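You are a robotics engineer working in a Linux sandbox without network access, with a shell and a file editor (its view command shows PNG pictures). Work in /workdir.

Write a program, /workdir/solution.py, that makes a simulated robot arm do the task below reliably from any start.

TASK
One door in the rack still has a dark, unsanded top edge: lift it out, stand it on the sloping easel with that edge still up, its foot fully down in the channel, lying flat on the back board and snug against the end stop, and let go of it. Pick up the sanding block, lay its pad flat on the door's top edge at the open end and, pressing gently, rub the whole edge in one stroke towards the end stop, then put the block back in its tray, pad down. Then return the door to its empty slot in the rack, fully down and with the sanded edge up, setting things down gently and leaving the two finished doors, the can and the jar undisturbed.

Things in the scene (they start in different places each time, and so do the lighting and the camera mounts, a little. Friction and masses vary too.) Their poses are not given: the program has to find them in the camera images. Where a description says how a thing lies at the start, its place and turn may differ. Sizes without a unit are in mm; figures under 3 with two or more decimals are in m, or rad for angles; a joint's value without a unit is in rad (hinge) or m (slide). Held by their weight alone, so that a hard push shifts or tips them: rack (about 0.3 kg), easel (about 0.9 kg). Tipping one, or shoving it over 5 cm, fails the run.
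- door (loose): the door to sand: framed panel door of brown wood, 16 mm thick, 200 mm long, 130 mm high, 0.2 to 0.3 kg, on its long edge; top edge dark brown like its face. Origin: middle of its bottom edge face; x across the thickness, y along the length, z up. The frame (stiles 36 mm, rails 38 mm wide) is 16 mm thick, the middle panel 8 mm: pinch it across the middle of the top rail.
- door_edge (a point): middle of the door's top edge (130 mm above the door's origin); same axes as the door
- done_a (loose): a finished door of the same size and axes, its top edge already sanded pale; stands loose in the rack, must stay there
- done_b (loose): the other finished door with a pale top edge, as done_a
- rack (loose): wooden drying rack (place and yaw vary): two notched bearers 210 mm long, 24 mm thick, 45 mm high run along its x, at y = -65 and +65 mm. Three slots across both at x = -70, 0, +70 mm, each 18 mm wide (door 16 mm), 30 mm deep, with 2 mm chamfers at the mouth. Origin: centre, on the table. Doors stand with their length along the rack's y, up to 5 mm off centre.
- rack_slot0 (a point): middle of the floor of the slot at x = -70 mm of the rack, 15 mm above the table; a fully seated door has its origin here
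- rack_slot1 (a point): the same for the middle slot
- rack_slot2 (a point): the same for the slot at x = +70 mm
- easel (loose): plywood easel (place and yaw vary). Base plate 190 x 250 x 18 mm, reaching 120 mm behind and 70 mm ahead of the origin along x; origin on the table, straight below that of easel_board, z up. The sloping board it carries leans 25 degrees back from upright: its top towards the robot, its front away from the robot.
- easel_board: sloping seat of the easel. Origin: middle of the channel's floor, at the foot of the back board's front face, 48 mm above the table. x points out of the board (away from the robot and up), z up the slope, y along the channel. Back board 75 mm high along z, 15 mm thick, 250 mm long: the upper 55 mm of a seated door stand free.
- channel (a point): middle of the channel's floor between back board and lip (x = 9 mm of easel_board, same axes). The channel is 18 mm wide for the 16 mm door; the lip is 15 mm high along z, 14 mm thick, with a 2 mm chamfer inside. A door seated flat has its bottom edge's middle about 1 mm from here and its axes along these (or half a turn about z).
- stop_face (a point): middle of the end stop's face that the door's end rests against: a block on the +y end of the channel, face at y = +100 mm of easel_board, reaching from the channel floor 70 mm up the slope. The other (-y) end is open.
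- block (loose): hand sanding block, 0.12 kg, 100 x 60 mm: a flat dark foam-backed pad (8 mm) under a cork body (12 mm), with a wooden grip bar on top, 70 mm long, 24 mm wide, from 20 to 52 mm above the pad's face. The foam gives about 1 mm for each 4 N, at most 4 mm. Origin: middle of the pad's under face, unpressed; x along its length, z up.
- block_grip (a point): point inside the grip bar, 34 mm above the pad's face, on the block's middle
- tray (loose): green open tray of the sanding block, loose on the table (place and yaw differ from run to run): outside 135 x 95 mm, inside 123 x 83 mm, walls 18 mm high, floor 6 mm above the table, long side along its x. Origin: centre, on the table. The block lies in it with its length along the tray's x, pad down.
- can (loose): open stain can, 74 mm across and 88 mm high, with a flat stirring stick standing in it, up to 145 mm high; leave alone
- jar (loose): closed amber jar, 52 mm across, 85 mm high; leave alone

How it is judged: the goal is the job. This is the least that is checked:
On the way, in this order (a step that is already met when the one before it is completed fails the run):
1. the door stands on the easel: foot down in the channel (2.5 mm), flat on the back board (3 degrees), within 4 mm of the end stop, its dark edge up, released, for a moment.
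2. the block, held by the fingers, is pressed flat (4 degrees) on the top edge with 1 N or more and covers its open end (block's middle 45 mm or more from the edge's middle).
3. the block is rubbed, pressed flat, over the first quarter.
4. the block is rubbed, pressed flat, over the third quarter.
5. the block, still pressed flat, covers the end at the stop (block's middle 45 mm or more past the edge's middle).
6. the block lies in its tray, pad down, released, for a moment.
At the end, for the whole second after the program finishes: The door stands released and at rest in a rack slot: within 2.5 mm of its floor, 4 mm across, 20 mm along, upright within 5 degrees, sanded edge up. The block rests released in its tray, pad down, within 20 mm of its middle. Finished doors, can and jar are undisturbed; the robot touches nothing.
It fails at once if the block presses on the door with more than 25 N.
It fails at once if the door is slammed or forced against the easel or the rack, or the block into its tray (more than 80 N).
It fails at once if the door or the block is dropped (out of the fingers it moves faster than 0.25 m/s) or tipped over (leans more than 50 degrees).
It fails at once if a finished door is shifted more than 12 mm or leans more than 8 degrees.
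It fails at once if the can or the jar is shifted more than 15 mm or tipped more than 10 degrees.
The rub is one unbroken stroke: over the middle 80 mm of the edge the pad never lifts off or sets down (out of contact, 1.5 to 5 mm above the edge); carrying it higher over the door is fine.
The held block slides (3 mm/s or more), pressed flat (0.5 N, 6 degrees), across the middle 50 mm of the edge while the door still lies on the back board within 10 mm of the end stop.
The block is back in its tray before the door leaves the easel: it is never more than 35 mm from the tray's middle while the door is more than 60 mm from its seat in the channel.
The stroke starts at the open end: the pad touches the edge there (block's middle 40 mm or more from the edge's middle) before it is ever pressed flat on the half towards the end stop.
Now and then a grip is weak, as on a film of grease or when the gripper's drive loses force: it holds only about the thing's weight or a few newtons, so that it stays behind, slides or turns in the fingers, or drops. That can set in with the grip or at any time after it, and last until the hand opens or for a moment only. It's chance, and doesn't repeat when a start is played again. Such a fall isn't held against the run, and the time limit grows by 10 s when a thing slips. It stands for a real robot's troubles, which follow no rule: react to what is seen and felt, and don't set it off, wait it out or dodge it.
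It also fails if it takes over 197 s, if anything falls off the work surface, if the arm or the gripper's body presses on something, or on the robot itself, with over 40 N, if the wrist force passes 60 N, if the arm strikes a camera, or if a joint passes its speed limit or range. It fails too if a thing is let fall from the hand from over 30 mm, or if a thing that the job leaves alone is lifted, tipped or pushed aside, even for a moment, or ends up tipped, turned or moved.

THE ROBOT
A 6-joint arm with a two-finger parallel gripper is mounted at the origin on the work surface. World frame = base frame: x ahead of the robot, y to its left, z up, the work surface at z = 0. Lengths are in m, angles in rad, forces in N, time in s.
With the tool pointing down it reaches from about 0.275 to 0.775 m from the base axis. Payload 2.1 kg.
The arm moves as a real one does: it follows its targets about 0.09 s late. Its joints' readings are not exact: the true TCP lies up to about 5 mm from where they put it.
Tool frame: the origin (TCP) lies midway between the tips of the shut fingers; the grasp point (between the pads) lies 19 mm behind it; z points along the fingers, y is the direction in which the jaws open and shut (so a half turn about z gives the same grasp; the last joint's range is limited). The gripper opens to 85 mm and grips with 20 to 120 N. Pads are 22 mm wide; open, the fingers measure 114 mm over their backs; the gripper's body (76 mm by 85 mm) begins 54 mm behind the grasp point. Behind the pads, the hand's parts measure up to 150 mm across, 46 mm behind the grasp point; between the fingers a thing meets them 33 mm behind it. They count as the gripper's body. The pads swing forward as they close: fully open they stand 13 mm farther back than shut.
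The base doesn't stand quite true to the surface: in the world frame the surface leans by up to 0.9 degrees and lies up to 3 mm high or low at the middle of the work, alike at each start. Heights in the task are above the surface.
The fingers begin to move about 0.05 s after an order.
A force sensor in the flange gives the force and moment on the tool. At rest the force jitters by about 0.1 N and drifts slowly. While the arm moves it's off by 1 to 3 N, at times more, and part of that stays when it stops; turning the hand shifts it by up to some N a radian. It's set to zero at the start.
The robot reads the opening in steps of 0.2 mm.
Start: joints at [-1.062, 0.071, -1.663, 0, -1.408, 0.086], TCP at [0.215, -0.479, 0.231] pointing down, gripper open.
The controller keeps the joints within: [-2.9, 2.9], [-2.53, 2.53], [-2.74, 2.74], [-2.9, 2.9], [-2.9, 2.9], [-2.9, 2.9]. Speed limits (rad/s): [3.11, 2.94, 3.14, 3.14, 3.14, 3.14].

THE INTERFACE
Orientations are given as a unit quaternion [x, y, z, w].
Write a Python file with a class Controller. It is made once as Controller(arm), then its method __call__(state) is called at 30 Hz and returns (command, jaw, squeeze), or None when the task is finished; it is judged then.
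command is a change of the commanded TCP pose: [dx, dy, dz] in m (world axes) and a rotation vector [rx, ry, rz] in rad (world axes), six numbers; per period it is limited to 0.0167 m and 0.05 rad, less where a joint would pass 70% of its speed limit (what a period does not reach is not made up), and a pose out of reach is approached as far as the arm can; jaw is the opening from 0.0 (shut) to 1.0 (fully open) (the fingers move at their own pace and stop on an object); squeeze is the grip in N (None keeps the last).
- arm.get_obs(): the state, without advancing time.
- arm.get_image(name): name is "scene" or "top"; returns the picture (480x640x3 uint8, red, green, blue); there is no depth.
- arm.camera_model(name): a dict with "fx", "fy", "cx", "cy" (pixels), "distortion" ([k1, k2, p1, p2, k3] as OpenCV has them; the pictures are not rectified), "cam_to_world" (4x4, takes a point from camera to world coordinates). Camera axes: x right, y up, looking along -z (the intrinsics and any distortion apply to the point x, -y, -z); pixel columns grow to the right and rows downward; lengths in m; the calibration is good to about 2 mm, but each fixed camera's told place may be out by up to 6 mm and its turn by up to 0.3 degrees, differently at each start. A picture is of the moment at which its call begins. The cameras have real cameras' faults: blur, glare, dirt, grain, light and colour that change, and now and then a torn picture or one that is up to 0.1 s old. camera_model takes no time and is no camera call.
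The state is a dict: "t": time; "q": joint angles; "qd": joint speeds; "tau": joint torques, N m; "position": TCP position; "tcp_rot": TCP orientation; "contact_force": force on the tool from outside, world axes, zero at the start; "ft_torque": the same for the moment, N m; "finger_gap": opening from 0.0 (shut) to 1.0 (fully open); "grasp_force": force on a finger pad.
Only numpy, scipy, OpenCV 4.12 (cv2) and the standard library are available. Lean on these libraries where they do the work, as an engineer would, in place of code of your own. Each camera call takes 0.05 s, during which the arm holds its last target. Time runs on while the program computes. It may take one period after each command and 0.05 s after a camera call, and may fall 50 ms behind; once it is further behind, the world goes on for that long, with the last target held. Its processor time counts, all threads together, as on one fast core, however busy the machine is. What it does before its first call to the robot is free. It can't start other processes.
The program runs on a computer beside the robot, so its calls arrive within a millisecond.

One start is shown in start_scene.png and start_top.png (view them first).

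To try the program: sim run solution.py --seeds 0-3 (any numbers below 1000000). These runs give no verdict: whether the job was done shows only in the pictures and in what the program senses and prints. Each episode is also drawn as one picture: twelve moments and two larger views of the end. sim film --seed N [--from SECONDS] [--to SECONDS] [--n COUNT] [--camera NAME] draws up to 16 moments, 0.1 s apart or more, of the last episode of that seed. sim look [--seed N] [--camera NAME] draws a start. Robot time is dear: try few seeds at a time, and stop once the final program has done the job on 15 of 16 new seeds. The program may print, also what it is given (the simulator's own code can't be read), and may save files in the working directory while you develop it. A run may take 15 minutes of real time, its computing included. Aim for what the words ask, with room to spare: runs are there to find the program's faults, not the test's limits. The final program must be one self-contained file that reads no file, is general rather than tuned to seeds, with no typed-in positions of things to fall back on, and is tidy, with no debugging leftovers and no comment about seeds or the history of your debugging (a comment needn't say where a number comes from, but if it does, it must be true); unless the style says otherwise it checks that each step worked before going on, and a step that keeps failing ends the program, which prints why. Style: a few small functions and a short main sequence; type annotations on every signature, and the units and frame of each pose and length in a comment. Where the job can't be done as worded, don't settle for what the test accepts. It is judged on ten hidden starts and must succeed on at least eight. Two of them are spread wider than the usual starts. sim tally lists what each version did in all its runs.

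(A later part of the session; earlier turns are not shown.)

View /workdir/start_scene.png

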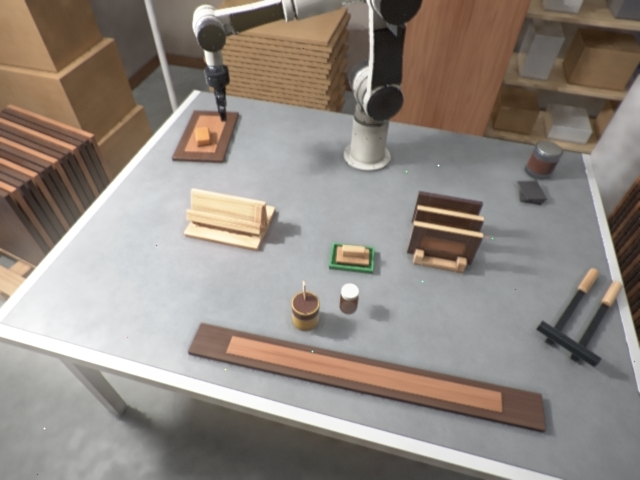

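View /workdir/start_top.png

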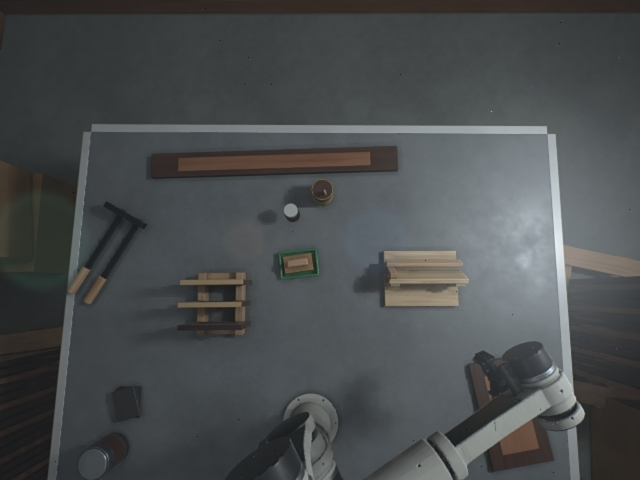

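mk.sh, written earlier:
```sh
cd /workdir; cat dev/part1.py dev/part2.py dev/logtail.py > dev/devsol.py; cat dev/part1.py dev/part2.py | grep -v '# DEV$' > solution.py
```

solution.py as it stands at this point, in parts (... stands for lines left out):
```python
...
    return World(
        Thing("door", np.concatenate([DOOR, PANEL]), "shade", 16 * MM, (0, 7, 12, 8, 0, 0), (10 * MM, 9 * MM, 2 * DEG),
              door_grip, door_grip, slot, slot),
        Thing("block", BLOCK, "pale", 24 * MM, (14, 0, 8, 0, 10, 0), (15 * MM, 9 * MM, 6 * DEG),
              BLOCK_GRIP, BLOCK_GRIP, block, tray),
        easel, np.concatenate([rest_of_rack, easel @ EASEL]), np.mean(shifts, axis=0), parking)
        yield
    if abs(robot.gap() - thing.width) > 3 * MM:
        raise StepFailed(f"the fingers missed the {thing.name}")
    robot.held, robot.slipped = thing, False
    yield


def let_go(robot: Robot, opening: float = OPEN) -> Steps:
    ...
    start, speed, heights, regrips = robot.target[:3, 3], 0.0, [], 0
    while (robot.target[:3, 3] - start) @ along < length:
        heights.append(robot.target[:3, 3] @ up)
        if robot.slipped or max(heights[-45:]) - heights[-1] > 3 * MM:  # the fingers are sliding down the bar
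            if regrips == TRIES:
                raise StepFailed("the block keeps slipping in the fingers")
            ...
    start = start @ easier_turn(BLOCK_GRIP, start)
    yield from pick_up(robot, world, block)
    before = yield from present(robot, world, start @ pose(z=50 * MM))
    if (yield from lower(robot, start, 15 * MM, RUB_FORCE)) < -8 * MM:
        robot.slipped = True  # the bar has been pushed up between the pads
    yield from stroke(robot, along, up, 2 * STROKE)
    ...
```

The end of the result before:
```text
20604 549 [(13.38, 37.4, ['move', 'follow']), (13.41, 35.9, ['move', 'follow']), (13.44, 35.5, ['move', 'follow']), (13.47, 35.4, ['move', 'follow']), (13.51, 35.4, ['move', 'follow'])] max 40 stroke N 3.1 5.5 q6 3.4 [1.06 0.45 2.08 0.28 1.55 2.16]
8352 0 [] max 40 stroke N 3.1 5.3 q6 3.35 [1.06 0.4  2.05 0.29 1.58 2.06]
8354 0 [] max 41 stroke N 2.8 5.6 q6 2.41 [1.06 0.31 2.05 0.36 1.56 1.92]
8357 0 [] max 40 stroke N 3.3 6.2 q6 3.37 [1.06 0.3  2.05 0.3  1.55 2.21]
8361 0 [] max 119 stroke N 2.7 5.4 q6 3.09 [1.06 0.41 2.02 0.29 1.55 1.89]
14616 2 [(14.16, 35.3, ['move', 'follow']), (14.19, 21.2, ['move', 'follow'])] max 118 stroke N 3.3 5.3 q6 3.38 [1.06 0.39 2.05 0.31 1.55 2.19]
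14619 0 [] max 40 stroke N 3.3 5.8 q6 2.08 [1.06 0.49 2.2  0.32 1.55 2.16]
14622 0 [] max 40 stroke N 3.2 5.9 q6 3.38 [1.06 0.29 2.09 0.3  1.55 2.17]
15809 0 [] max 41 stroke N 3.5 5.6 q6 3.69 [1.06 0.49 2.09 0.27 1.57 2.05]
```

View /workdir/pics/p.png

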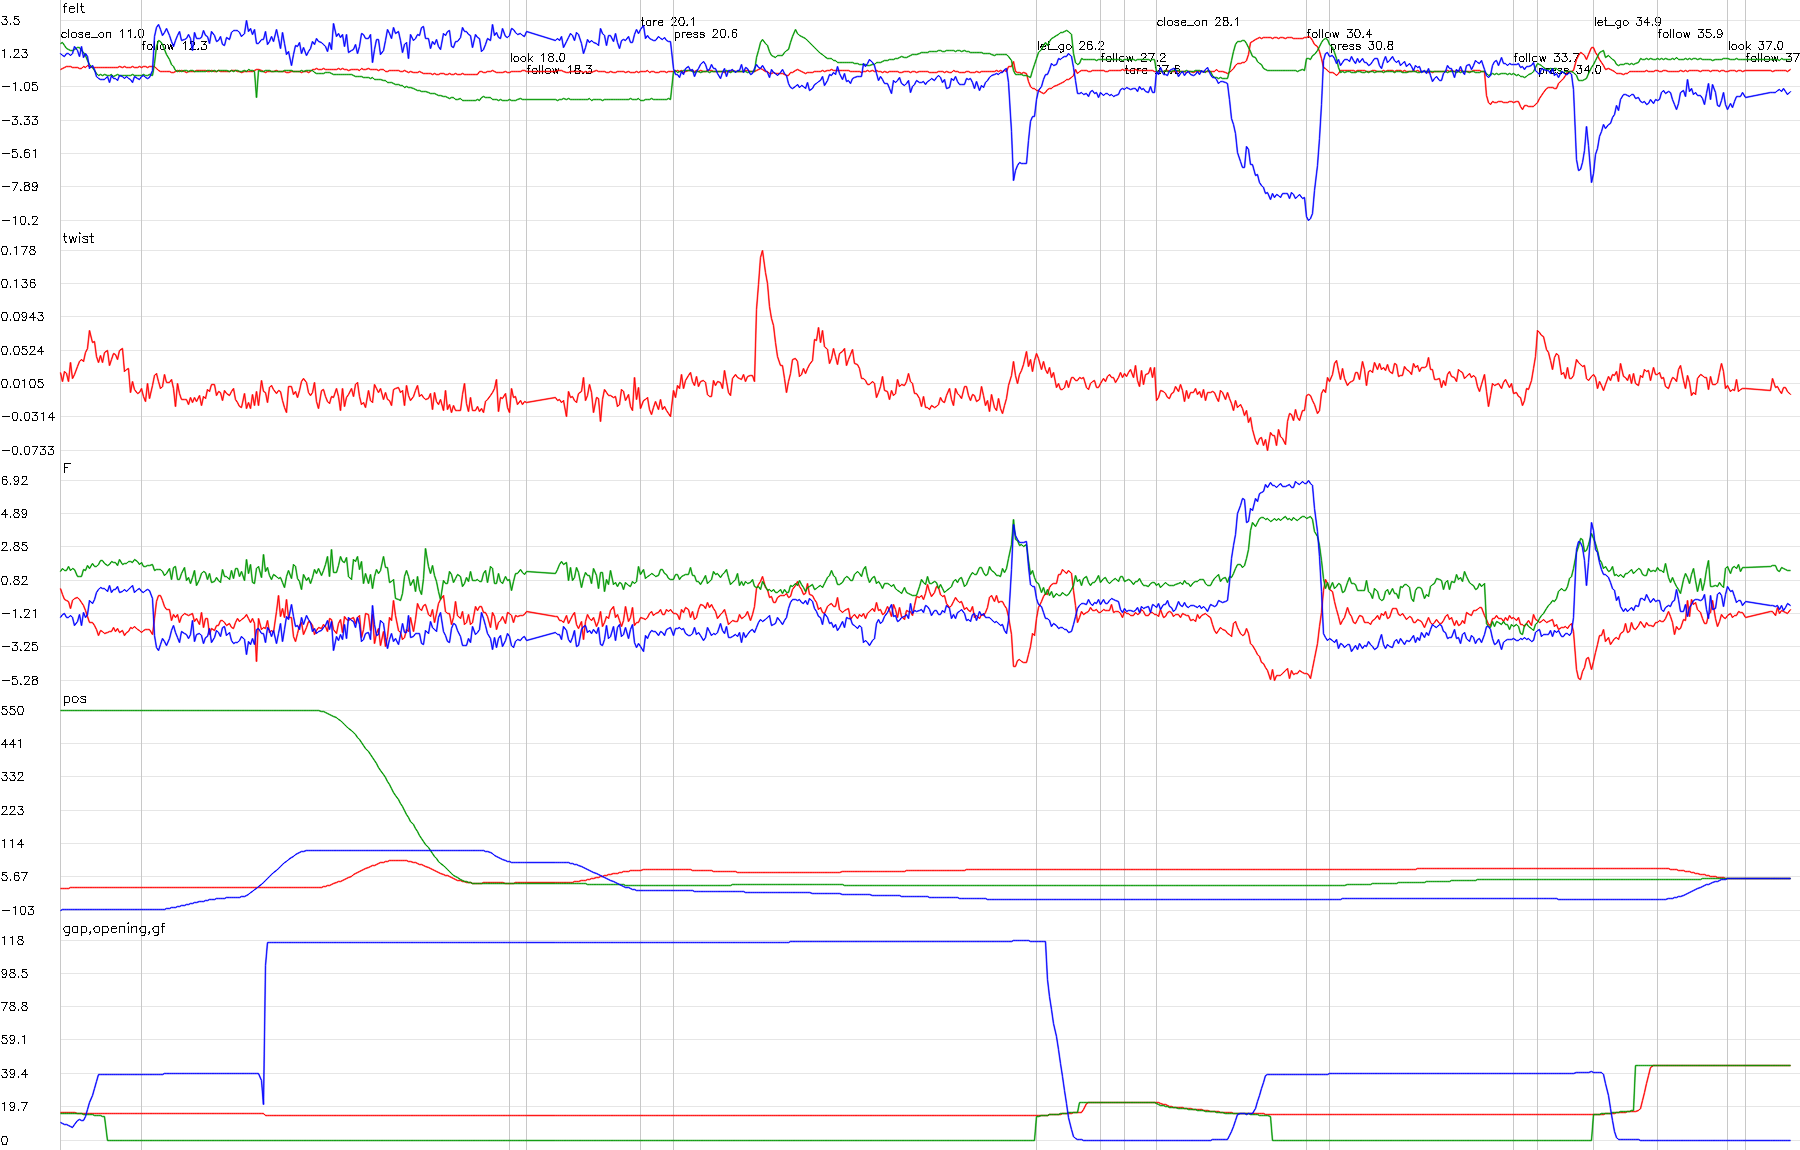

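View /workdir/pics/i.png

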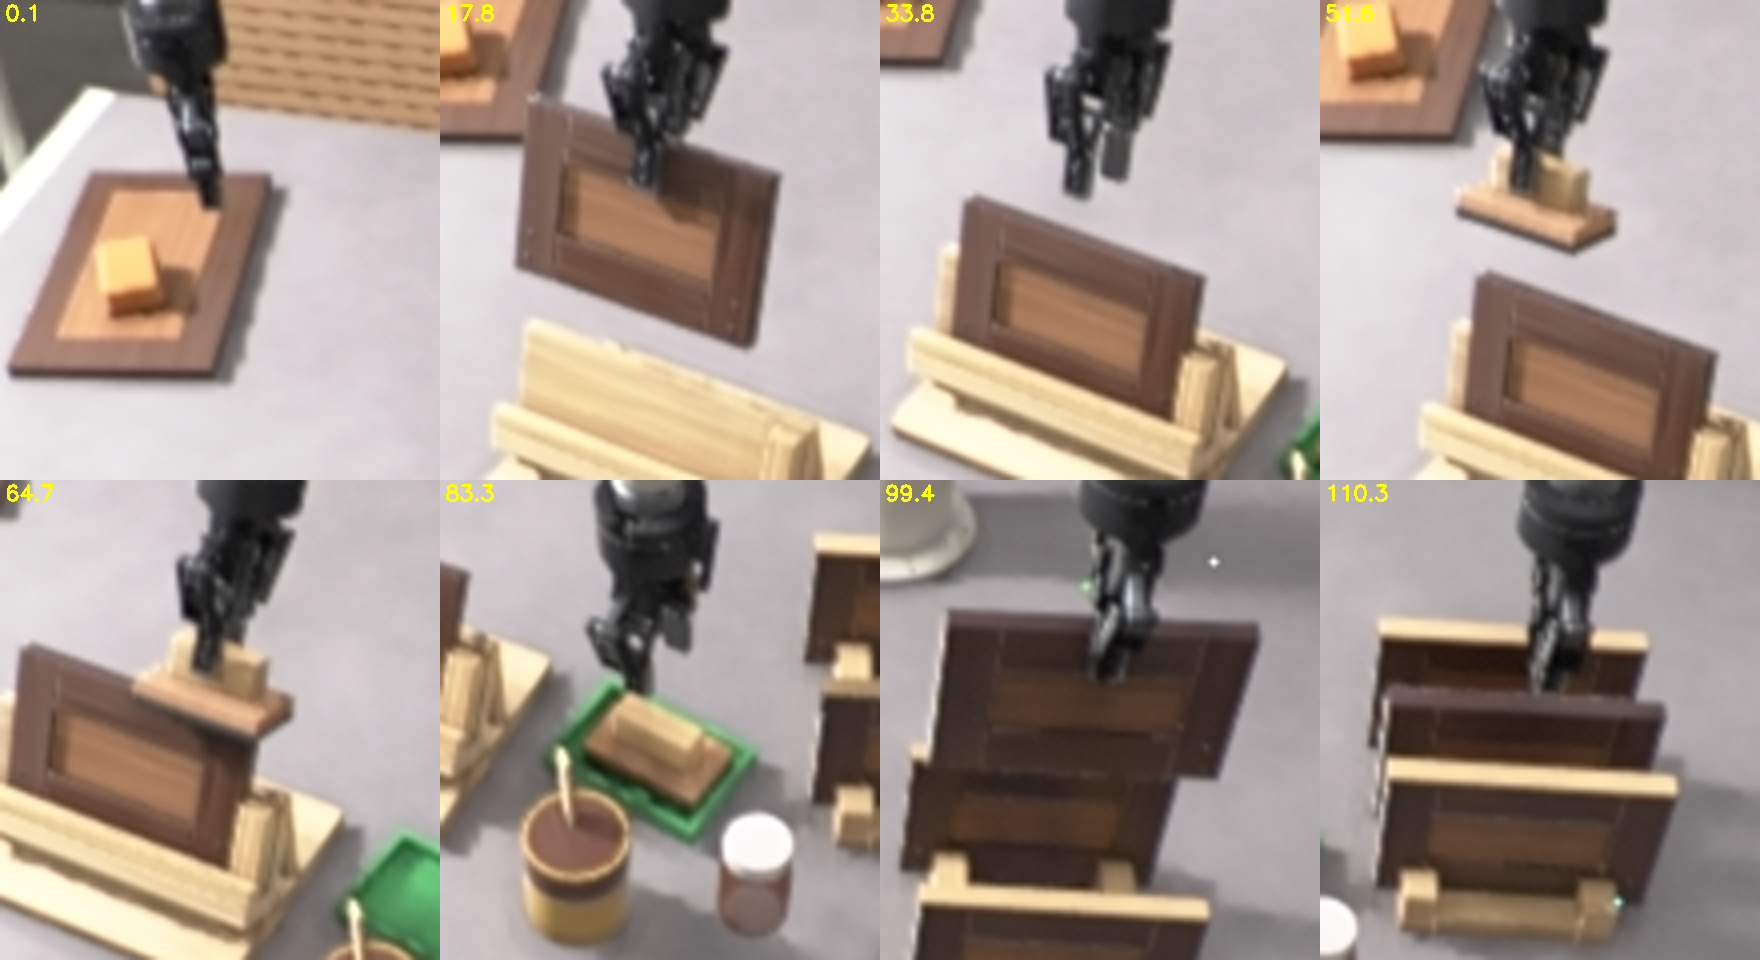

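```bash
cd /workdir; python3 - <<'E'
p='/workdir/dev/part2.py'; s=open(p).read()
def rep(a,b):
    global s
    assert a in s,a
    s=s.replace(a,b)
rep("< 0.88 * SQUEEZE","< 0.93 * SQUEEZE")
rep("(15 * MM, 9 * MM, 6 * DEG)","(22 * MM, 9 * MM, 6 * DEG)")
rep('''    if (yield from lower(robot, start, 15 * MM''','''    ahead = (robot.tcp() @ before - robot.held_pose())[:3, 3] @ along  # m: centres the stroke by sight
    if (yield from lower(robot, pose(*-ahead * along) @ start, 15 * MM''')
rep('''    robot.held, robot.slipped = thing, False
    yield
''','''    robot.held, robot.slipped = thing, False
    yield  # one period in which the new grip is watched
''')
rep('''        if robot.slipped or max(heights[-45:]) - heights[-1] > 3 * MM:  # the fingers are sliding down the bar''','''        if robot.slipped or max(heights[-45:]) - heights[-1] > 3 * MM:  # sinking: the pads slide down the bar''')
open(p,'w').write(s)
E
sh dev/mk.sh; awk 'length>120' solution.py; grep -n DEV solution.py; wc -l solution.py; sed -n '1,260p' solution.py
```

```bash
cd /workdir; sed -n '260,800p' solution.py
```

```text
def press(robot: Robot, direction: Array, distance: float, force: float, lean: float = 0, speed: float = CREEP) -> Steps:
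778 solution.py
"""Sand the top edge of the unfinished door: rack -> easel, one stroke with the block, easel -> rack.

Things are found by fitting box models to the edges in the two pictures; the last millimetres are felt.
Units are m, rad, N and s unless a comment says mm. A pose is a 4x4 matrix, in the world frame unless a
comment names another. A box is the 4x4 map from the cube [-1, 1]^3 onto it.
"""
from __future__ import annotations

import itertools
from contextlib import suppress
from dataclasses import dataclass
from typing import Any, Callable, Generator

import cv2
import numpy as np
from numpy.linalg import inv, norm
from scipy.optimize import minimize
from scipy.spatial.transform import Rotation

Array = np.ndarray
Span = tuple[float, float]
Patch = tuple[str, float, Span, Span, float]  # colour, height, x span, y span (mm, thing's frame), weight
Steps = Generator[None, None, Any]  # a motion: yields once per control period

MM = 1e-3
DEG = np.pi / 180
PERIOD = 1 / 30
X, Y, Z = np.eye(3)


class StepFailed(Exception):
    """A check found that a step has not worked."""


# ---------------------------------------------------------------- geometry

def poses(rows: Array) -> Array:
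    """Poses from rows of [x, y, z (m), rotation vector (rad)]."""
    out = np.tile(np.eye(4), (len(rows), 1, 1))
    out[:, :3, :3] = Rotation.from_rotvec(rows[:, 3:]).as_matrix()
    out[:, :3, 3] = rows[:, :3]
    return out


def pose(x: float = 0, y: float = 0, z: float = 0, rx: float = 0, ry: float = 0, rz: float = 0) -> Array:
    """Pose from a shift (m) and a rotation vector (rad)."""
    return poses(np.array([[x, y, z, rx, ry, rz]], float))[0]


def offset(start: Array, end: Array) -> Array:
    """[shift (m), rotation vector (rad)] from one pose to another, in the first one's axes."""
    change = inv(start) @ end
    return np.r_[change[:3, 3], Rotation.from_matrix(change[:3, :3]).as_rotvec()]


def apply(frame: Array, points: Array) -> Array:
    """Take points (n x 3, m) out of a frame, or out of each of a stack of frames."""
    return points @ np.swapaxes(frame[..., :3, :3], -1, -2) + frame[..., None, :3, 3]


def box(x: Span, y: Span, z: Span) -> Array:
    """Box from its spans (mm) along a frame's axes."""
    spans = np.array([x, y, z]) * MM
    return pose(*spans.mean(1)) @ np.diag([*np.ptp(spans, axis=1) / 2, 1])


BOARD = pose(z=48 * MM, ry=-25 * DEG)  # back board, easel frame
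SEAT = BOARD @ pose(x=8 * MM)  # door flat on the board and against the stop, easel frame
SLOTS = [pose(x=x * MM, z=15 * MM) for x in (-70, 0, 70)]  # seated doors, rack frame
TRAY_FLOOR = pose(z=6 * MM)  # block in the tray's middle, tray frame
HALF_TURN = pose(rz=np.pi)
DOWN = pose(rx=np.pi)

# Box models, each in its thing's own frame (HAND: tool frame).
DOOR = np.array([box((-8, 8), (-100, 100), (0, 130))])
PANEL = np.array([box((-8.2, 8.2), (-64, 64), (38, 92))])  # outline of the door's lighter panel on its faces
RACK = np.array([box((-105, 105), (y - 12, y + 12), (0, 45)) for y in (-65, 65)])
FULL_RACK = np.concatenate([slot @ DOOR for slot in SLOTS] + [RACK])
EASEL = np.array([box((-120, 70), (-125, 125), (0, 18)),
                  BOARD @ box((-15, 0), (-125, 125), (-15, 75)),
                  BOARD @ box((18, 32), (-125, 125), (-15, 15)),
                  BOARD @ box((0, 18), (100, 120), (0, 70))])
BLOCK = np.array([box((-50, 50), (-30, 30), (8, 20)), box((-35, 35), (-12, 12), (20, 52))])
TRAY = np.array([box((-67.5, 67.5), (-47.5, 47.5), (0, 18))])
HAND = np.array([box((-13, 13), (-28, 28), (-50, 0)), box((-40, 40), (-60, 60), (-300, -50))])
NOTHING = np.zeros((0, 4, 4))


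# ---------------------------------------------------------------- vision

CELL = 5 * MM
REACH = np.stack(np.meshgrid(np.arange(0.15, 0.9, CELL), np.arange(-0.65, 0.65, CELL), indexing="ij"), -1)  # world x, y
FIT_STEP = np.array([2.5 * MM] * 3 + [1.5 * DEG] * 3)  # grid of the edge fit: shift, rotation vector
DISC = cv2.getStructuringElement(cv2.MORPH_ELLIPSE, (35, 35))  # pixels; fills the tray's outline
FACING = np.arange(-60, 61, 6) * DEG  # yaws at which the rack and the easel are sought
ANY_YAW = np.arange(-90, 90, 6) * DEG
ON_TABLE = (6, 6, 0, 0, 0, 3)  # grid steps each way for a thing that stands on the table

EASEL_LOOK: list[Patch] = [("pale", 18, (-120, 70), (-125, 125), 2.0), ("pale", 18, (-140, 90), (-145, 145), -1.4),
                           ("pale", 113, (-46, -31), (-125, 125), 0.3)]
TRAY_LOOK: list[Patch] = [("green", 15, (-68, 68), (-48, 48), 2.5), ("green", 15, (-46, 46), (-26, 26), -1.0),
                          ("green", 15, (-84, 84), (-64, 64), -1.0)]
BLOCK_LOOK: list[Patch] = [("pale", 22, (-50, 50), (-30, 30), 2.0), ("pale", 22, (-70, 70), (-50, 50), -1.8),
                           ("pale", 54, (-35, 35), (-12, 12), 0.3)]
RACK_LOOK: list[Patch] = ([("wood", 145, (x - 8, x + 8), (-100, 100), 0.4) for x in (-70, 0, 70)]
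                          + [("pale", 145, (x - 8, x + 8), (-100, 100), 0.2) for x in (-70, 0, 70)]
                          + [("pale", 145, (x - 15, x + 15), (-100, 100), -0.2) for x in (-105, -35, 35, 105)]
                          + [("pale", 45, (-105, 105), (y - 12, y + 12), 0.3) for y in (-65, 65)])


class View:
    """One camera's picture: a median of three, undistorted, with colours relative to the table's."""

    def __init__(self, arm: Any, name: str, shift: Array = np.zeros(3)) -> None:
        """shift: correction (m, world) to the camera's told place."""
        model = arm.camera_model(name)
        to_world = pose(*shift) @ model["cam_to_world"]
        matrix = np.array([[model["fx"], 0, model["cx"]], [0, model["fy"], model["cy"]], [0, 0, 1]])
        self.eye = to_world[:3, 3]  # m, world
        self.projection = matrix @ np.diag([1, -1, -1]) @ inv(to_world)[:3]
        raw = np.median([arm.get_image(name) for _ in range(3)], axis=0).astype(np.uint8)
        rgb = cv2.undistort(raw, matrix, np.asarray(model["distortion"]))
        table = cv2.resize(cv2.medianBlur(cv2.resize(rgb, (160, 120), interpolation=cv2.INTER_AREA), 41), (640, 480))
        relative = (np.float32(rgb) + 4) / (np.float32(table) + 4)
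        red, green, blue = cv2.split(cv2.GaussianBlur(relative, (0, 0), 0.6))
        light = (red + green + blue) / 3
        pale = np.clip((red - blue) / light / 0.25, 0, 1) * np.clip((red - 0.6) / 0.4, 0, 1)
        dark = np.clip((0.9 - green) / 0.3, 0, 1) * np.clip((red - green) / light / 0.12, 0, 1)
        self.maps = {"shade": cv2.merge([light, 2 * (red - blue), 2 * (green - red)]),
                     "pale": pale, "wood": np.maximum(pale, dark),
                     "green": np.clip((green - np.maximum(red, blue)) / light / 0.3, 0, 1),
                     "filled green": cv2.morphologyEx(np.clip(green - red, 0, 1), cv2.MORPH_CLOSE, DISC)}

    def pixels(self, points: Array) -> Array:
        """Pixel column and row of world points (m)."""
        seen = points @ self.projection[:, :3].T + self.projection[:, 3]
        return np.float32(seen[..., :2] / seen[..., 2:])

    def sample(self, name: str, pixels: Array) -> Array:
        """A map's channels at the given pixels."""
        values = cv2.remap(self.maps[name], pixels.reshape(len(pixels), -1, 2), None, cv2.INTER_LINEAR)
        return values.reshape(*pixels.shape[:-1], -1)


def search(views: list[View], patches: list[Patch], yaws: Array, region: Array | bool = True) -> Array:
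    """Rough pose of a thing on the table: where, in a region (mask on REACH), its coloured patches match best."""
    layers = {}
    for colour, height in {patch[:2] for patch in patches}:
        points = np.dstack([REACH, np.full(REACH.shape[:2], height * MM)])
        layers[colour, height] = sum(view.sample(colour, view.pixels(points))[..., 0] for view in views)
    scores = []
    for yaw in yaws:
        x, y = np.tensordot(pose(rz=-yaw)[:2, :2], np.mgrid[-38:39, -38:39] * CELL / MM, 1)
        kernels = dict.fromkeys(layers, 0.0)
        for colour, height, (x0, x1), (y0, y1), weight in patches:
            inside = (x0 <= x) & (x < x1) & (y0 <= y) & (y < y1)
            kernels[colour, height] += weight * inside / inside.sum()
        scores.append(sum(cv2.filter2D(layers[key], -1, np.float32(kernels[key])) for key in layers))
    turn, row, column = np.unravel_index(np.argmax(np.where(region, scores, -np.inf)), np.shape(scores))
    return pose(*REACH[row, column], rz=yaws[turn])


def visible_edges(view: View, boxes: Array, others: Array) -> Array:
    """Short pieces of the boxes' edges that no box hides (pieces x 4 points x 3, m, world)."""
    lines = []
    for shape, axis, a, b in itertools.product(boxes, range(3), (-1, 1), (-1, 1)):
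        count = 4 * int(np.ceil(2 * norm(shape[:3, axis]) / (25 * MM)))
        line = np.column_stack([(2 * np.arange(count) + 1) / count - 1, np.full(count, a), np.full(count, b)])
        lines.append(apply(shape, np.roll(line, axis, 1)))
    points = np.concatenate(lines)
    to_cube = inv(np.concatenate([boxes, others]))
    start = apply(to_cube, points + 0.001 * (view.eye - points))
    ray = apply(to_cube, view.eye[None]) - start
    near, far = np.sort([(-1 - start) / ray, (1 - start) / ray], axis=0)
    hidden = (np.maximum(near.max(-1), 0) < far.min(-1)).any(0).reshape(-1, 4).any(1)
    pieces = points.reshape(-1, 4, 3)
    return pieces[~hidden & (norm(view.pixels(pieces[:, -1]) - view.pixels(pieces[:, 0]), axis=1) > 2)]


def contrast(view: View, name: str, pieces: Array, frames: Array) -> Array:
    """For each trial pose, how strongly a map changes across the edge pieces (m, thing's frame)."""
    pixels = view.pixels(apply(frames, pieces.reshape(-1, 3))).reshape(len(frames), -1, 4, 2)
    along = pixels[:, :, -1:] - pixels[:, :, :1]
    across = along[..., ::-1] * np.float32([0.7, -0.7]) / norm(along, axis=-1, keepdims=True)
    change = (view.sample(name, pixels + across) - view.sample(name, pixels - across)).mean(2)
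    return np.sqrt(norm(change, axis=-1)).mean(1)


def fit(view: View, boxes: Array, guess: Array, reach: tuple[int, ...], others: Array = NOTHING,
        name: str = "shade") -> tuple[Array, float]:
    """Pose near the guess at which a model's edges lie best on the picture's, and their contrast there.

    reach: grid steps (FIT_STEP) each way on the guess's axes, 0 for fixed; others: world boxes that hide.
    """
    pieces = apply(inv(guess), visible_edges(view, guess @ boxes, others))
    basis = np.diag(FIT_STEP)[np.nonzero(reach)]

    def cost(steps: Array) -> Array:
        return -contrast(view, name, pieces, guess @ poses(np.atleast_2d(steps) @ basis))

    grid = np.array(list(itertools.product(*(range(-n, n + 1) for n in reach if n))), float)
    start = grid[cost(grid).argmin()]
    simplex = start + 0.5 * np.eye(len(start) + 1, len(start))
    best = minimize(cost, start, method="Nelder-Mead", bounds=[(-n - 1.5, n + 1.5) for n in reach if n],
                    options={"initial_simplex": simplex, "xatol": 0.02})
    return guess @ pose(*best.x @ basis), -best.fun


def locate(views: list[View], what: str, boxes: Array, guess: Array, reach: tuple[int, ...] = ON_TABLE,
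           others: Array = NOTHING, name: str = "shade", least: float = 0.12) -> Array:
    """Pose of a thing: its fits in the top and the scene view, which need a least contrast and must agree, blended."""
    (top, top_contrast), (scene, scene_contrast) = (fit(view, boxes, guess, reach, others, name) for view in views)
    apart = offset(top, scene)
    if min(top_contrast, scene_contrast) < least or norm(apart[:3]) > 30 * MM or norm(apart[3:]) > 8 * DEG:
        raise StepFailed(f"the cameras do not show the {what} clearly")
    return top @ pose(*0.35 * apart)


def likeliest(views: list[View], boxes: Array, guesses: list[Array]) -> Array:
    """Of several rough poses on the table, the one near which a model's edges show best."""
    return max(guesses, key=lambda guess: sum(fit(view, boxes, guess, ON_TABLE)[1] for view in views))


def find_rack(views: list[View]) -> tuple[Array, int]:
    """Pose of the rack, and the slot of the door whose top edge is dark."""
    rough = search(views, RACK_LOOK, FACING)
    shifted = [rough @ pose(x=x * MM) for x in (-70, 0, 70)]  # the pattern of doors repeats every 70 mm
    rack = locate(views, "rack", FULL_RACK, likeliest(views, FULL_RACK, shifted))
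    edge = np.linspace([0, -80 * MM, 130 * MM], [0, 80 * MM, 130 * MM], 20)  # door frame
    paleness = np.zeros(3)
    for view in views:
        seen = fit(view, FULL_RACK, rack, ON_TABLE)[0]
        paleness += view.sample("pale", view.pixels(apply(seen @ SLOTS, edge))).mean((1, 2)) / len(views)
    if np.diff(np.sort(paleness))[0] < 0.25:
        raise StepFailed("no door's top edge is clearly the dark one")
    return rack, int(paleness.argmin())


# ---------------------------------------------------------------- the things

DOOR_GRIP = pose(z=93 * MM, rz=np.pi / 2) @ DOWN  # TCP, door frame: pads across the middle of the top rail
BLOCK_GRIP = pose(z=28 * MM) @ DOWN  # TCP, block frame: pads across the bar, fingertips clear of the cork


@dataclass
class Thing:
    """The door or the block."""
    name: str
    boxes: Array  # own frame
    shows_in: str  # the View map in which its edges show best when it is held
    width: float  # m, between the pads
    play: tuple[int, ...]  # fit steps by which it can slide and turn between the pads, own axes
    noise: tuple[float, float, float]  # shift sideways (m), shift up (m) and turn (rad) too small to tell by sight
    proper_grip: Array  # TCP, own frame
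    grip: Array  # TCP as it is held now, own frame
    rest: Array  # world pose at which it last stood
    home: Array  # world pose at which it belongs
    lost_at: Array | None = None  # m, world: where it left the hand unchecked, until it is found again
```

```text

@dataclass
class World:
    """What is known of the scene."""
    door: Thing
    block: Thing
    easel: Array  # world pose
    fixtures: Array  # world boxes that stay put
    scene_shift: Array  # m, world: brings the scene camera into line with the blended poses
    parking: Array  # world TCP pose at which the arm hides nothing


def polar(tcp: Array) -> Array:
    """A TCP pose as radius (m), bearing (rad), height (m) and z-y-x turns (rad) from pointing straight down."""
    bearing = np.arctan2(tcp[1, 3], tcp[0, 3])
    turns = Rotation.from_matrix((pose(rz=-bearing) @ tcp @ DOWN)[:3, :3]).as_euler("ZYX")
    return np.r_[norm(tcp[:2, 3]), bearing, tcp[2, 3], turns]


def easier_turn(grip: Array, *places: Array) -> Array:
    """No turn or a half turn of a grip (TCP, thing's frame): whichever twists the wrist less at the places."""
    wrist = grip @ pose(z=-0.3)
    return min((np.eye(4), HALF_TURN), key=lambda turn: max(abs(polar(place @ turn @ wrist)[3]) for place in places))


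def survey(arm: Any, parking: Array) -> World:
    """Find the rack, its dark door, the easel, the tray and the block, with the TCP at the parking pose."""
    views = [View(arm, "top"), View(arm, "scene")]
    rack, dark = find_rack(views)
    rest_of_rack = rack @ np.delete(FULL_RACK, dark, 0)
    seen = locate(views, "door", DOOR, rack @ SLOTS[dark], (4, 6, 0, 0, 0, 0), rest_of_rack)
    slot = rack @ SLOTS[dark] @ pose(y=offset(rack, seen)[1])
    easel = locate(views, "easel", EASEL, search(views, EASEL_LOOK, FACING))
    tray = locate(views, "tray", TRAY, search(views, TRAY_LOOK, ANY_YAW), name="filled green") @ TRAY_FLOOR
    tray = tray @ easier_turn(BLOCK_GRIP, tray)
    block = locate(views, "block", BLOCK, tray, (8, 8, 0, 0, 0, 5))
    shifts = [(place - fit(views[1], boxes, place, ON_TABLE)[0])[:3, 3]
              for boxes, place in ((FULL_RACK, rack), (EASEL, easel))]
    door_grip = easier_turn(DOOR_GRIP, slot, easel @ SEAT) @ DOOR_GRIP
    return World(
        Thing("door", np.concatenate([DOOR, PANEL]), "shade", 16 * MM, (0, 7, 12, 8, 0, 0), (10 * MM, 9 * MM, 2 * DEG),
              door_grip, door_grip, slot, slot),
        Thing("block", BLOCK, "pale", 24 * MM, (14, 0, 8, 0, 10, 0), (22 * MM, 9 * MM, 6 * DEG),
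              BLOCK_GRIP, BLOCK_GRIP, block, tray),
        easel, np.concatenate([rest_of_rack, easel @ EASEL]), np.mean(shifts, axis=0), parking)


def spot(view: View, thing: Thing, expected: Array, others: Array) -> tuple[Array, float]:
    """Pose of a thing that may have slid or turned from its expected pose, and the contrast of its edges there."""
    pivot = pose(z=thing.proper_grip[2, 3] + 19 * MM)  # between the pads, thing's frame
    near, far = (fit(view, inv(pivot) @ thing.boxes, expected @ pivot, reach, others, thing.shows_in)
                 for reach in (tuple(np.minimum(thing.play, (4, 4, 3, 1, 1, 1))), thing.play))
    found, strength = far if far[1] > 1.15 * near[1] else near
    return found @ inv(pivot), strength


def has_moved(thing: Thing, expected: Array, seen: Array) -> bool:
    """Whether a thing's seen pose is farther from the expected one than the cameras' and the arm's errors explain."""
    change = offset(expected, seen)
    return any(np.greater([norm(change[:2]), abs(change[2]), norm(change[3:])], thing.noise))


# ---------------------------------------------------------------- motion

FULL_OPENING = 85 * MM
OPEN = 44 * MM  # opening that fits between the doors and leaves room round the rail or the bar
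SQUEEZE, HARD_SQUEEZE = 40.0, 120.0  # N: as a rule, and once the grip has given way
LEVER = 0.25  # m, roughly, from the force sensor to where things are touched
LAG = 0.13  # s, from a command to the reading of its effect
CREEP = 8 * MM  # m/s, towards a contact
CLEAR_HEIGHT = 0.21  # m above the table: over the doors, the stirring stick and the door on the easel


class Robot:
    """The arm's latest state and what it is told to do."""

    def __init__(self, arm: Any) -> None:
        self.arm = arm
        self.state = arm.get_obs()
        self.target = self.sent = self.tcp()  # TCP pose wanted, and the one last commanded
        self.opening = OPEN  # m, commanded
        self.zero = np.zeros(6)  # force (N) and moment (N m) that count as no contact, world axes
        self.held: Thing | None = None
        self.slipped = False  # the present grip has given way, or may have

    def tcp(self) -> Array:
        """TCP pose as the joints give it."""
        return pose(*self.state["position"], *Rotation.from_quat(self.state["tcp_rot"]).as_rotvec())

    def held_pose(self) -> Array:
        """Pose of the held thing, as far as the arm can tell."""
        return self.tcp() @ inv(self.held.grip)

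    def gap(self) -> float:
        """Opening between the pads (m)."""
        return self.state["finger_gap"] * FULL_OPENING

    def wrench(self) -> Array:
        """Force (N) and moment (N m) on the tool since the last tare, world axes."""
        return np.r_[self.state["contact_force"], self.state["ft_torque"]] - self.zero

    def felt(self) -> Array:
        """Contact force (N) and twist about z (N m), tool axes; sideways force from the quieter moments."""
        force, moment = self.wrench().reshape(2, 3) @ self.target[:3, :3]
        return np.array([moment[1] / LEVER, -moment[0] / LEVER, force[2], moment[2]])

    def watch_grip(self) -> StepFailed | None:
        """Note a weakening grip. Returns a failure if the held thing has left the fingers."""
        if self.held and self.state["grasp_force"] < 0.93 * SQUEEZE:
            self.slipped = True
        if self.held and self.gap() < self.held.width - 4 * MM:
            lost, self.held = self.held, None
            lost.lost_at = self.state["position"]
            return StepFailed(f"the {lost.name} slipped out of the fingers")
        return None

    def command(self) -> tuple[Array, float, float]:
        """This period's order: change of TCP pose (m, rad, world axes), jaw, squeeze (N)."""
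        change = offset(self.sent, self.target).reshape(2, 3) @ self.sent[:3, :3].T
        self.sent = self.target
        return change.ravel(), self.opening / FULL_OPENING, HARD_SQUEEZE if self.held and self.slipped else SQUEEZE


def wait(seconds: float) -> Steps:
    """Hold still."""
    for _ in range(round(seconds / PERIOD)):
        yield


def tare(robot: Robot) -> Steps:
    """Let the arm settle and take the sensor's reading as its zero."""
    yield from wait(0.3)
    readings = []
    for _ in range(6):
        yield
        readings.append(robot.wrench())
    robot.zero = robot.zero + np.mean(readings, axis=0)


def follow(robot: Robot, path: Callable[[float], Array], seconds: float) -> Steps:
    """Run smoothly along a free path (TCP poses for 0 to 1); stop if the force jumps."""
    forces = [robot.wrench()[:3]] * 10
    for share in (1 - np.cos(np.linspace(0, np.pi, round((seconds + 0.35) / PERIOD) + 1)[1:])) / 2:
        robot.target = path(share)
        yield
        forces.append(robot.wrench()[:3])
        if norm(forces[-1] - forces[-10]) > 14:
            robot.target = robot.tcp()
            raise StepFailed("the hand ran into something")


def move(robot: Robot, goal: Array, speed: float = 0.1) -> Steps:
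    """Go straight to a TCP pose at a mean speed (m/s)."""
    start, change = robot.target, offset(robot.target, goal)
    seconds = max(norm(change[:3]) / speed, norm(change[3:]) / 0.8)
    yield from follow(robot, lambda share: start @ pose(*share * change), seconds)


def travel(robot: Robot, goal: Array) -> Steps:
    """Go up until the hand and its load clear everything, round the base, and down to a TCP pose."""
    height = CLEAR_HEIGHT + (robot.held.grip[2, 3] if robot.held else 0)
    over_start, over_goal = (pose(z=max(0, height - tcp[2, 3])) @ tcp for tcp in (robot.target, goal))
    start, change = polar(over_start), polar(over_goal) - polar(over_start)

    def arc(share: float) -> Array:
        radius, bearing, z, *turns = start + share * change
        return pose(rz=bearing) @ pose(radius, 0, z, *Rotation.from_euler("ZYX", turns).as_rotvec()) @ DOWN

    yield from move(robot, over_start, 0.18)
    turn = max(norm(change[3:]), abs(change[1] + change[3]))
    yield from follow(robot, arc, max(norm((over_goal - over_start)[:3, 3]) / 0.25, turn / 0.8))
    yield from move(robot, goal, 0.18)


def give(robot: Robot, lean: float = 0) -> None:
    """Yield for one period to force across the jaws and to twist; lean (N) is the force to keep along tool y."""
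    _, across, _, twist = robot.felt()
    across -= lean
    speed = np.clip(1.5 * MM * (across - np.clip(across, -0.2, 0.2)), -4 * MM, 4 * MM)
    spin = np.clip(0.1 * (twist - np.clip(twist, -0.04, 0.04)), -DEG, DEG)
    robot.target = robot.target @ pose(y=speed * PERIOD, rz=spin * PERIOD)


def press(robot: Robot, direction: Array, distance: float, force: float, lean: float = 0, speed: float = CREEP) -> Steps:
    """Creep (m/s) along a world direction, yielding sideways, until something stands firm against a force (N).

    Returns whether that happened within the distance (m).
    """
    start, track, forces = robot.target[:3, 3], [], []
    while (robot.target[:3, 3] - start) @ direction < distance:
        track.append(robot.state["position"] @ direction)
        forces.append(-robot.felt()[:3] @ robot.target[:3, :3].T @ direction)
        if len(track) > 12 and track[-1] - track[-13] < 0.3 * MM and np.median(forces[-12:]) > force / 2:
            return True
        touched = max(forces[-9:-1], default=force) >= force / 2
        if forces[-1] < force / 2:
            advance = (2 * MM if touched else speed) * PERIOD
        elif touched:
            advance = 0.4 * MM * (force - forces[-1]) * PERIOD
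        else:
            advance = -0.5 * speed * LAG  # first touch: take back part of what the arm has yet to follow
        robot.target = pose(*advance * direction) @ robot.target
        give(robot, lean)
        yield
    return False


def close_on(robot: Robot, thing: Thing) -> Steps:
    """Close slowly on a thing, letting it centre the hand so that it is not pushed about."""
    yield from tare(robot)
    for _ in range(round(8 / PERIOD)):
        if abs(robot.felt()[1]) < 1.5:
            robot.opening -= (14 * MM if robot.opening > thing.width + 4 * MM else 4 * MM) * PERIOD
        if robot.opening < thing.width - 2 * MM:
            break
        give(robot)
        yield
    robot.opening = 0
    for _ in range(round(0.5 / PERIOD)):
        give(robot)
        yield
    if abs(robot.gap() - thing.width) > 3 * MM:
        raise StepFailed(f"the fingers missed the {thing.name}")
    robot.held, robot.slipped = thing, False
    yield  # one period in which the new grip is watched


def let_go(robot: Robot, opening: float = OPEN) -> Steps:
    """Ease the fingers off, so that the thing settles, then open them to an opening (m)."""
    robot.held, gap = None, robot.gap()
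    for robot.opening in np.linspace(gap - MM / 2, gap + 2 * MM, 20):
        yield
    robot.opening = opening
    yield from wait(0.35)


def regrip(robot: Robot) -> Steps:
    """Take a new grip on the held thing, which stands on something, without losing the sensor's zero."""
    thing, zero = robot.held, robot.zero
    print(f"The grip on the {thing.name} gave way: gripping it afresh.")
    thing.lost_at = robot.state["position"]
    yield from let_go(robot, thing.width + 6 * MM)
    back = pose(z=-2 * MM)  # tool frame: takes the fingertips off whatever they slid down to
    yield from move(robot, robot.target @ back)
    yield from close_on(robot, thing)
    thing.grip, thing.lost_at, robot.zero = thing.grip @ back, None, zero


def back_off(robot: Robot) -> Steps:
    """Draw the hand back along itself, clear of where it was working."""
    yield from move(robot, robot.target @ pose(z=-75 * MM))


# ---------------------------------------------------------------- the job

TRIES = 4
SET_FORCE = 4.0  # N, with which a thing is set down
BOARD_GAP, STOP_GAP = 14 * MM, 22 * MM  # the door comes down this far from the back board and from the stop
RUB_FORCE = 4.5  # N
RUB_SPEED = 25 * MM  # m/s
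STROKE = 66 * MM  # the block's middle goes from this far before the edge's middle to this far past it


def look(robot: Robot, world: World) -> Steps:
    """Let the arm settle. Returns the scene camera's view and the world boxes that hide things in it."""
    yield from wait(0.25)
    return View(robot.arm, "scene", world.scene_shift), np.concatenate([world.fixtures, robot.tcp() @ HAND])


def find_door(robot: Robot, world: World) -> Steps:
    """Look for the door, which has left the hand, in its slot or on the easel, whichever is nearer."""
    door = world.door
    in_channel = world.easel @ SEAT @ pose(y=-STOP_GAP / 2)
    place = min((door.home, in_channel), key=lambda near: norm(near[:2, 3] - door.lost_at[:2]))
    view, others = yield from look(robot, world)
    seen, strength = spot(view, door, place, others)
    if strength < 0.27:
        raise StepFailed("the door is neither in its slot nor on the easel")
    on_floor = offset(place, seen)[2] < 9 * MM
    door.rest = place @ pose(y=offset(place, seen)[1]) if on_floor else seen


def find_block(robot: Robot, world: World) -> Steps:
    """Move aside and look for the block, pad down, round about where it left the hand."""
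    block = world.block
    yield from travel(robot, world.parking)
    views = [View(robot.arm, "top"), View(robot.arm, "scene")]
    region = (norm(REACH - block.lost_at[:2], axis=-1) < 0.12) & (norm(REACH - world.easel[:2, 3], axis=-1) > 0.16)
    rough = likeliest(views, BLOCK, [block.home, search(views, BLOCK_LOOK, ANY_YAW, region)])
    if norm((rough - block.home)[:2, 3]) < 50 * MM:
        rough[2, 3] = block.home[2, 3]
    seen = locate(views, "block", BLOCK, rough, least=0.36)
    block.rest = seen @ easier_turn(BLOCK_GRIP, seen)


def pick_up(robot: Robot, world: World, thing: Thing) -> Steps:
    """Grip a thing, unless it is held already, and lift it out of its place; put it back if the grip is weak."""
    if robot.held is thing:
        return
    if thing.lost_at is not None:
        yield from (find_door if thing is world.door else find_block)(robot, world)
    thing.grip, thing.lost_at = thing.proper_grip, thing.rest[:3, 3]
    yield from travel(robot, thing.rest @ pose(z=60 * MM) @ thing.grip)
    yield from move(robot, thing.rest @ thing.grip, 0.08)
    yield from close_on(robot, thing)
    centring = robot.target @ inv(thing.rest @ thing.grip)  # from the seen pose to the felt one, world
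    if norm((thing.rest - thing.home)[:3, 3]) < 20 * MM:
        thing.home = centring @ thing.home
    thing.rest, thing.lost_at = centring @ thing.rest, None
    if not robot.slipped:
        yield from move(robot, thing.rest @ pose(z=40 * MM) @ thing.grip, 0.04)
        if not robot.slipped:
            return
        yield from tare(robot)
        yield from press(robot, -thing.rest[:3, 2], 45 * MM, SET_FORCE)
    yield from let_go(robot)
    raise StepFailed(f"the grip on the {thing.name} is weak")


def present(robot: Robot, world: World, place: Array) -> Steps:
    """Carry the held thing to a pose in clear view and allow for any slip. Returns its seen pose, tool frame."""
    thing = robot.held
    yield from travel(robot, place @ thing.grip)
    view, others = yield from look(robot, world)
    seen, strength = spot(view, thing, robot.held_pose(), others)
    if strength > 0.25 and has_moved(thing, robot.held_pose(), seen):
        print(f"The {thing.name} has moved in the fingers.")
        thing.grip, robot.slipped = inv(seen) @ robot.tcp(), True
    return inv(robot.tcp()) @ seen


def lower(robot: Robot, place: Array, height: float, force: float) -> Steps:
    """Creep the held thing from a height (m) above a pose down to it. Returns how high above it (m) it stood."""
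    yield from move(robot, place @ pose(z=height) @ robot.held.grip)
    yield from tare(robot)
    if not (yield from press(robot, -place[:3, 2], height + 20 * MM, force)):
        raise StepFailed(f"the {robot.held.name} meets nothing where it should be set down")
    return offset(place, robot.held_pose())[2]


def put_home(robot: Robot, depth: float, nudge: float) -> Steps:
    """Set the held thing down at home, a depth (m) below a rim; if it catches, try nudges (m) along its x."""
    thing = robot.held
    for steps in (0, 1, -1, 2, -2):
        place = thing.home @ pose(x=steps * nudge)
        if (yield from lower(robot, place, depth + 12 * MM, SET_FORCE)) < depth / 2 + 2 * MM:
            thing.rest = place
            yield from let_go(robot)
            yield from back_off(robot)
            return
    raise StepFailed(f"the {thing.name} does not go fully down")


def slide_into_channel(robot: Robot, seat: Array) -> Steps:
    """Feel the held door onto the back board, down the channel and along to the stop, where its seat pose is."""
    out, along, up = seat[:3, :3].T
    yield from move(robot, seat @ pose(BOARD_GAP, -STOP_GAP, 32 * MM) @ robot.held.grip)
    yield from tare(robot)
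    lean = np.sign(robot.target[:3, 1] @ out)  # 1 N against the board
    if not (yield from press(robot, -out, 32 * MM, 2.0, lean)):
        raise StepFailed("the back board is not where it was seen")
    landed = yield from press(robot, -up, 55 * MM, SET_FORCE, lean)
    if not landed or offset(seat, robot.held_pose())[2] > 12 * MM:
        raise StepFailed("the door does not go down into the channel")
    if robot.slipped:
        yield from regrip(robot)
    yield from move(robot, pose(*1.5 * MM * up + 0.6 * MM * out) @ robot.target)
    if not (yield from press(robot, along, 45 * MM, 3.5)):
        raise StepFailed("the door does not reach the end stop")
    yield from move(robot, pose(*-0.7 * MM * along) @ robot.target)  # eases the stop's friction off the door
    if not (yield from press(robot, -up, 10 * MM, SET_FORCE, lean, 3 * MM)):
        raise StepFailed("the door does not settle in the channel")


def stand_door_on_easel(robot: Robot, world: World) -> Steps:
    """Take the door to the easel, seat it, let go, and see that it is down and against the stop."""
    door, seat = world.door, world.easel @ SEAT
    yield from pick_up(robot, world, door)
    yield from present(robot, world, seat @ pose(BOARD_GAP, -STOP_GAP, 135 * MM))
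    yield from slide_into_channel(robot, seat)
    credible = np.array([15 * MM, 8 * MM, 7 * MM, 0.5 * DEG, 0.5 * DEG, 2 * DEG])  # felt against seen, seat axes
    door.rest = seat @ pose(*np.clip(offset(seat, robot.held_pose()), -credible, credible))
    yield from let_go(robot)
    yield from back_off(robot)
    view, others = yield from look(robot, world)
    seen_seat = fit(view, EASEL, world.easel, ON_TABLE, seat @ DOOR)[0] @ SEAT
    error = offset(seen_seat, spot(view, door, seen_seat, others)[0])
    if error[1] < -4 * MM or error[2] > 7 * MM or abs(error[3]) > 3 * DEG:
        door.lost_at = seat[:3, 3]
        raise StepFailed("the door is not seated against the end stop")


def stroke(robot: Robot, along: Array, up: Array, length: float) -> Steps:
    """Rub the held block a length (m) along a world direction, keeping it pressed down; regrip it if it slips."""
    start, speed, heights, regrips = robot.target[:3, 3], 0.0, [], 0
    while (robot.target[:3, 3] - start) @ along < length:
        heights.append(robot.target[:3, 3] @ up)
        if robot.slipped or max(heights[-45:]) - heights[-1] > 3 * MM:  # sinking: the pads slide down the bar
            if regrips == TRIES:
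                raise StepFailed("the block keeps slipping in the fingers")
            yield from regrip(robot)
            speed, heights, regrips = 0.0, [], regrips + 1
        force = robot.wrench()[:3] @ up
        speed += 0.2 * (RUB_SPEED * (force > RUB_FORCE / 2) - speed)
        robot.target = pose(*(speed * along + 0.7 * MM * (force - RUB_FORCE) * up) * PERIOD) @ robot.target
        yield


def sand_edge(robot: Robot, world: World) -> Steps:
    """Fetch the block, lay it on the door's top edge at the open end and rub it to the stop's end."""
    block = world.block
    _, along, up = world.door.rest[:3, :3].T
    start = world.door.rest @ pose(y=-STROKE, z=130 * MM, rz=np.pi / 2)
    start = start @ easier_turn(BLOCK_GRIP, start)
    yield from pick_up(robot, world, block)
    before = yield from present(robot, world, start @ pose(z=50 * MM))
    ahead = (robot.tcp() @ before - robot.held_pose())[:3, 3] @ along  # m: centres the stroke by sight
    if (yield from lower(robot, pose(*-ahead * along) @ start, 15 * MM, RUB_FORCE)) < -8 * MM:
        robot.slipped = True  # the bar has been pushed up between the pads
    yield from stroke(robot, along, up, 2 * STROKE)
    view, others = yield from look(robot, world)
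    expected = robot.tcp() @ before
    behind = (expected - spot(view, block, expected, others)[0])[:3, 3] @ along
    if behind > 7 * MM:
        print("The block has stayed behind in the fingers: finishing the stroke.")
        block.grip = inv(pose(*-behind * along) @ robot.held_pose()) @ robot.tcp()
        robot.slipped = True
        yield from stroke(robot, along, up, behind)
    yield from move(robot, pose(*40 * MM * up) @ robot.target, 0.06)


def return_block(robot: Robot, world: World) -> Steps:
    """Put the block back in its tray and see that it lies there."""
    block = world.block
    yield from pick_up(robot, world, block)
    if robot.slipped:
        side_on = pose(*block.home[:2, 3], CLEAR_HEIGHT, rz=np.pi / 2)  # its length across the scene camera's view
        yield from present(robot, world, side_on @ easier_turn(BLOCK_GRIP, side_on))
    yield from travel(robot, block.home @ pose(z=60 * MM) @ block.grip)
    yield from put_home(robot, 12 * MM, 8 * MM)
    view, others = yield from look(robot, world)
    seen, strength = fit(view, BLOCK, block.rest, ON_TABLE, others)
    if strength < 0.25 or norm((seen - block.home)[:2, 3]) > 18 * MM:
        block.lost_at = block.home[:3, 3]
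        raise StepFailed("the block does not lie in the middle of its tray")


def return_door(robot: Robot, world: World) -> Steps:
    """Put the door back in its slot and see that it stands there."""
    door = world.door
    yield from pick_up(robot, world, door)
    yield from present(robot, world, door.home @ pose(z=CLEAR_HEIGHT - 15 * MM))
    yield from put_home(robot, 30 * MM, 3 * MM)
    view, others = yield from look(robot, world)
    error = offset(door.home, spot(view, door, door.home, others)[0])
    if error[2] > 15 * MM or abs(error[3]) > 4 * DEG:
        door.lost_at = door.home[:3, 3]
        raise StepFailed("the door does not stand fully down in its slot")


def take_survey(robot: Robot) -> Steps:
    """Survey the scene from the start pose. Returns the World."""
    yield from wait(0.1)
    return survey(robot.arm, robot.target)


def insist(robot: Robot, step: Callable[..., Steps], *args: Any) -> Steps:
    """Run a step; after a failure back off and try again, a few times. Returns its result."""
    for tries_left in reversed(range(TRIES)):
        try:
            return (yield from step(robot, *args))
        except StepFailed as failure:
            print(f"{robot.state['t']:.1f} s, {step.__name__}: {failure}.")
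            if not tries_left:
                raise StepFailed(f"{step.__name__} failed {TRIES} times, last because {failure}") from failure
        yield from recover(robot)


def recover(robot: Robot) -> Steps:
    """Get clear after a failed step: open an empty hand, doubt the grip of a full one, and back off if low."""
    robot.slipped = robot.held is not None
    if not robot.held:
        robot.opening = OPEN
        yield from wait(0.5)
    if robot.target[2, 3] < CLEAR_HEIGHT:
        with suppress(StepFailed):  # a thing lost on the way out is sought by the next try
            yield from back_off(robot)
    robot.opening = robot.opening if robot.held else OPEN


def job(robot: Robot) -> Steps:
    """The main sequence."""
    world = yield from insist(robot, take_survey)
    for step in (stand_door_on_easel, sand_edge, return_block, return_door):
        yield from insist(robot, step, world)
        print(f"{robot.state['t']:.1f} s, {step.__name__}: done.")


class Controller:
    """Runs the job one control period at a time."""

    def __init__(self, arm: Any) -> None:
        self.robot = Robot(arm)
        self.steps = job(self.robot)

    def __call__(self, state: dict[str, Any]) -> tuple[Array, float, float] | None:
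        self.robot.state = state
        failure = self.robot.watch_grip()
        try:
            if failure:
                self.steps.throw(failure)
            else:
                next(self.steps)
        except StopIteration:
            return None
        except StepFailed as reason:
            print(f"Giving up: {reason}.")
            return None
        return self.robot.command()
```

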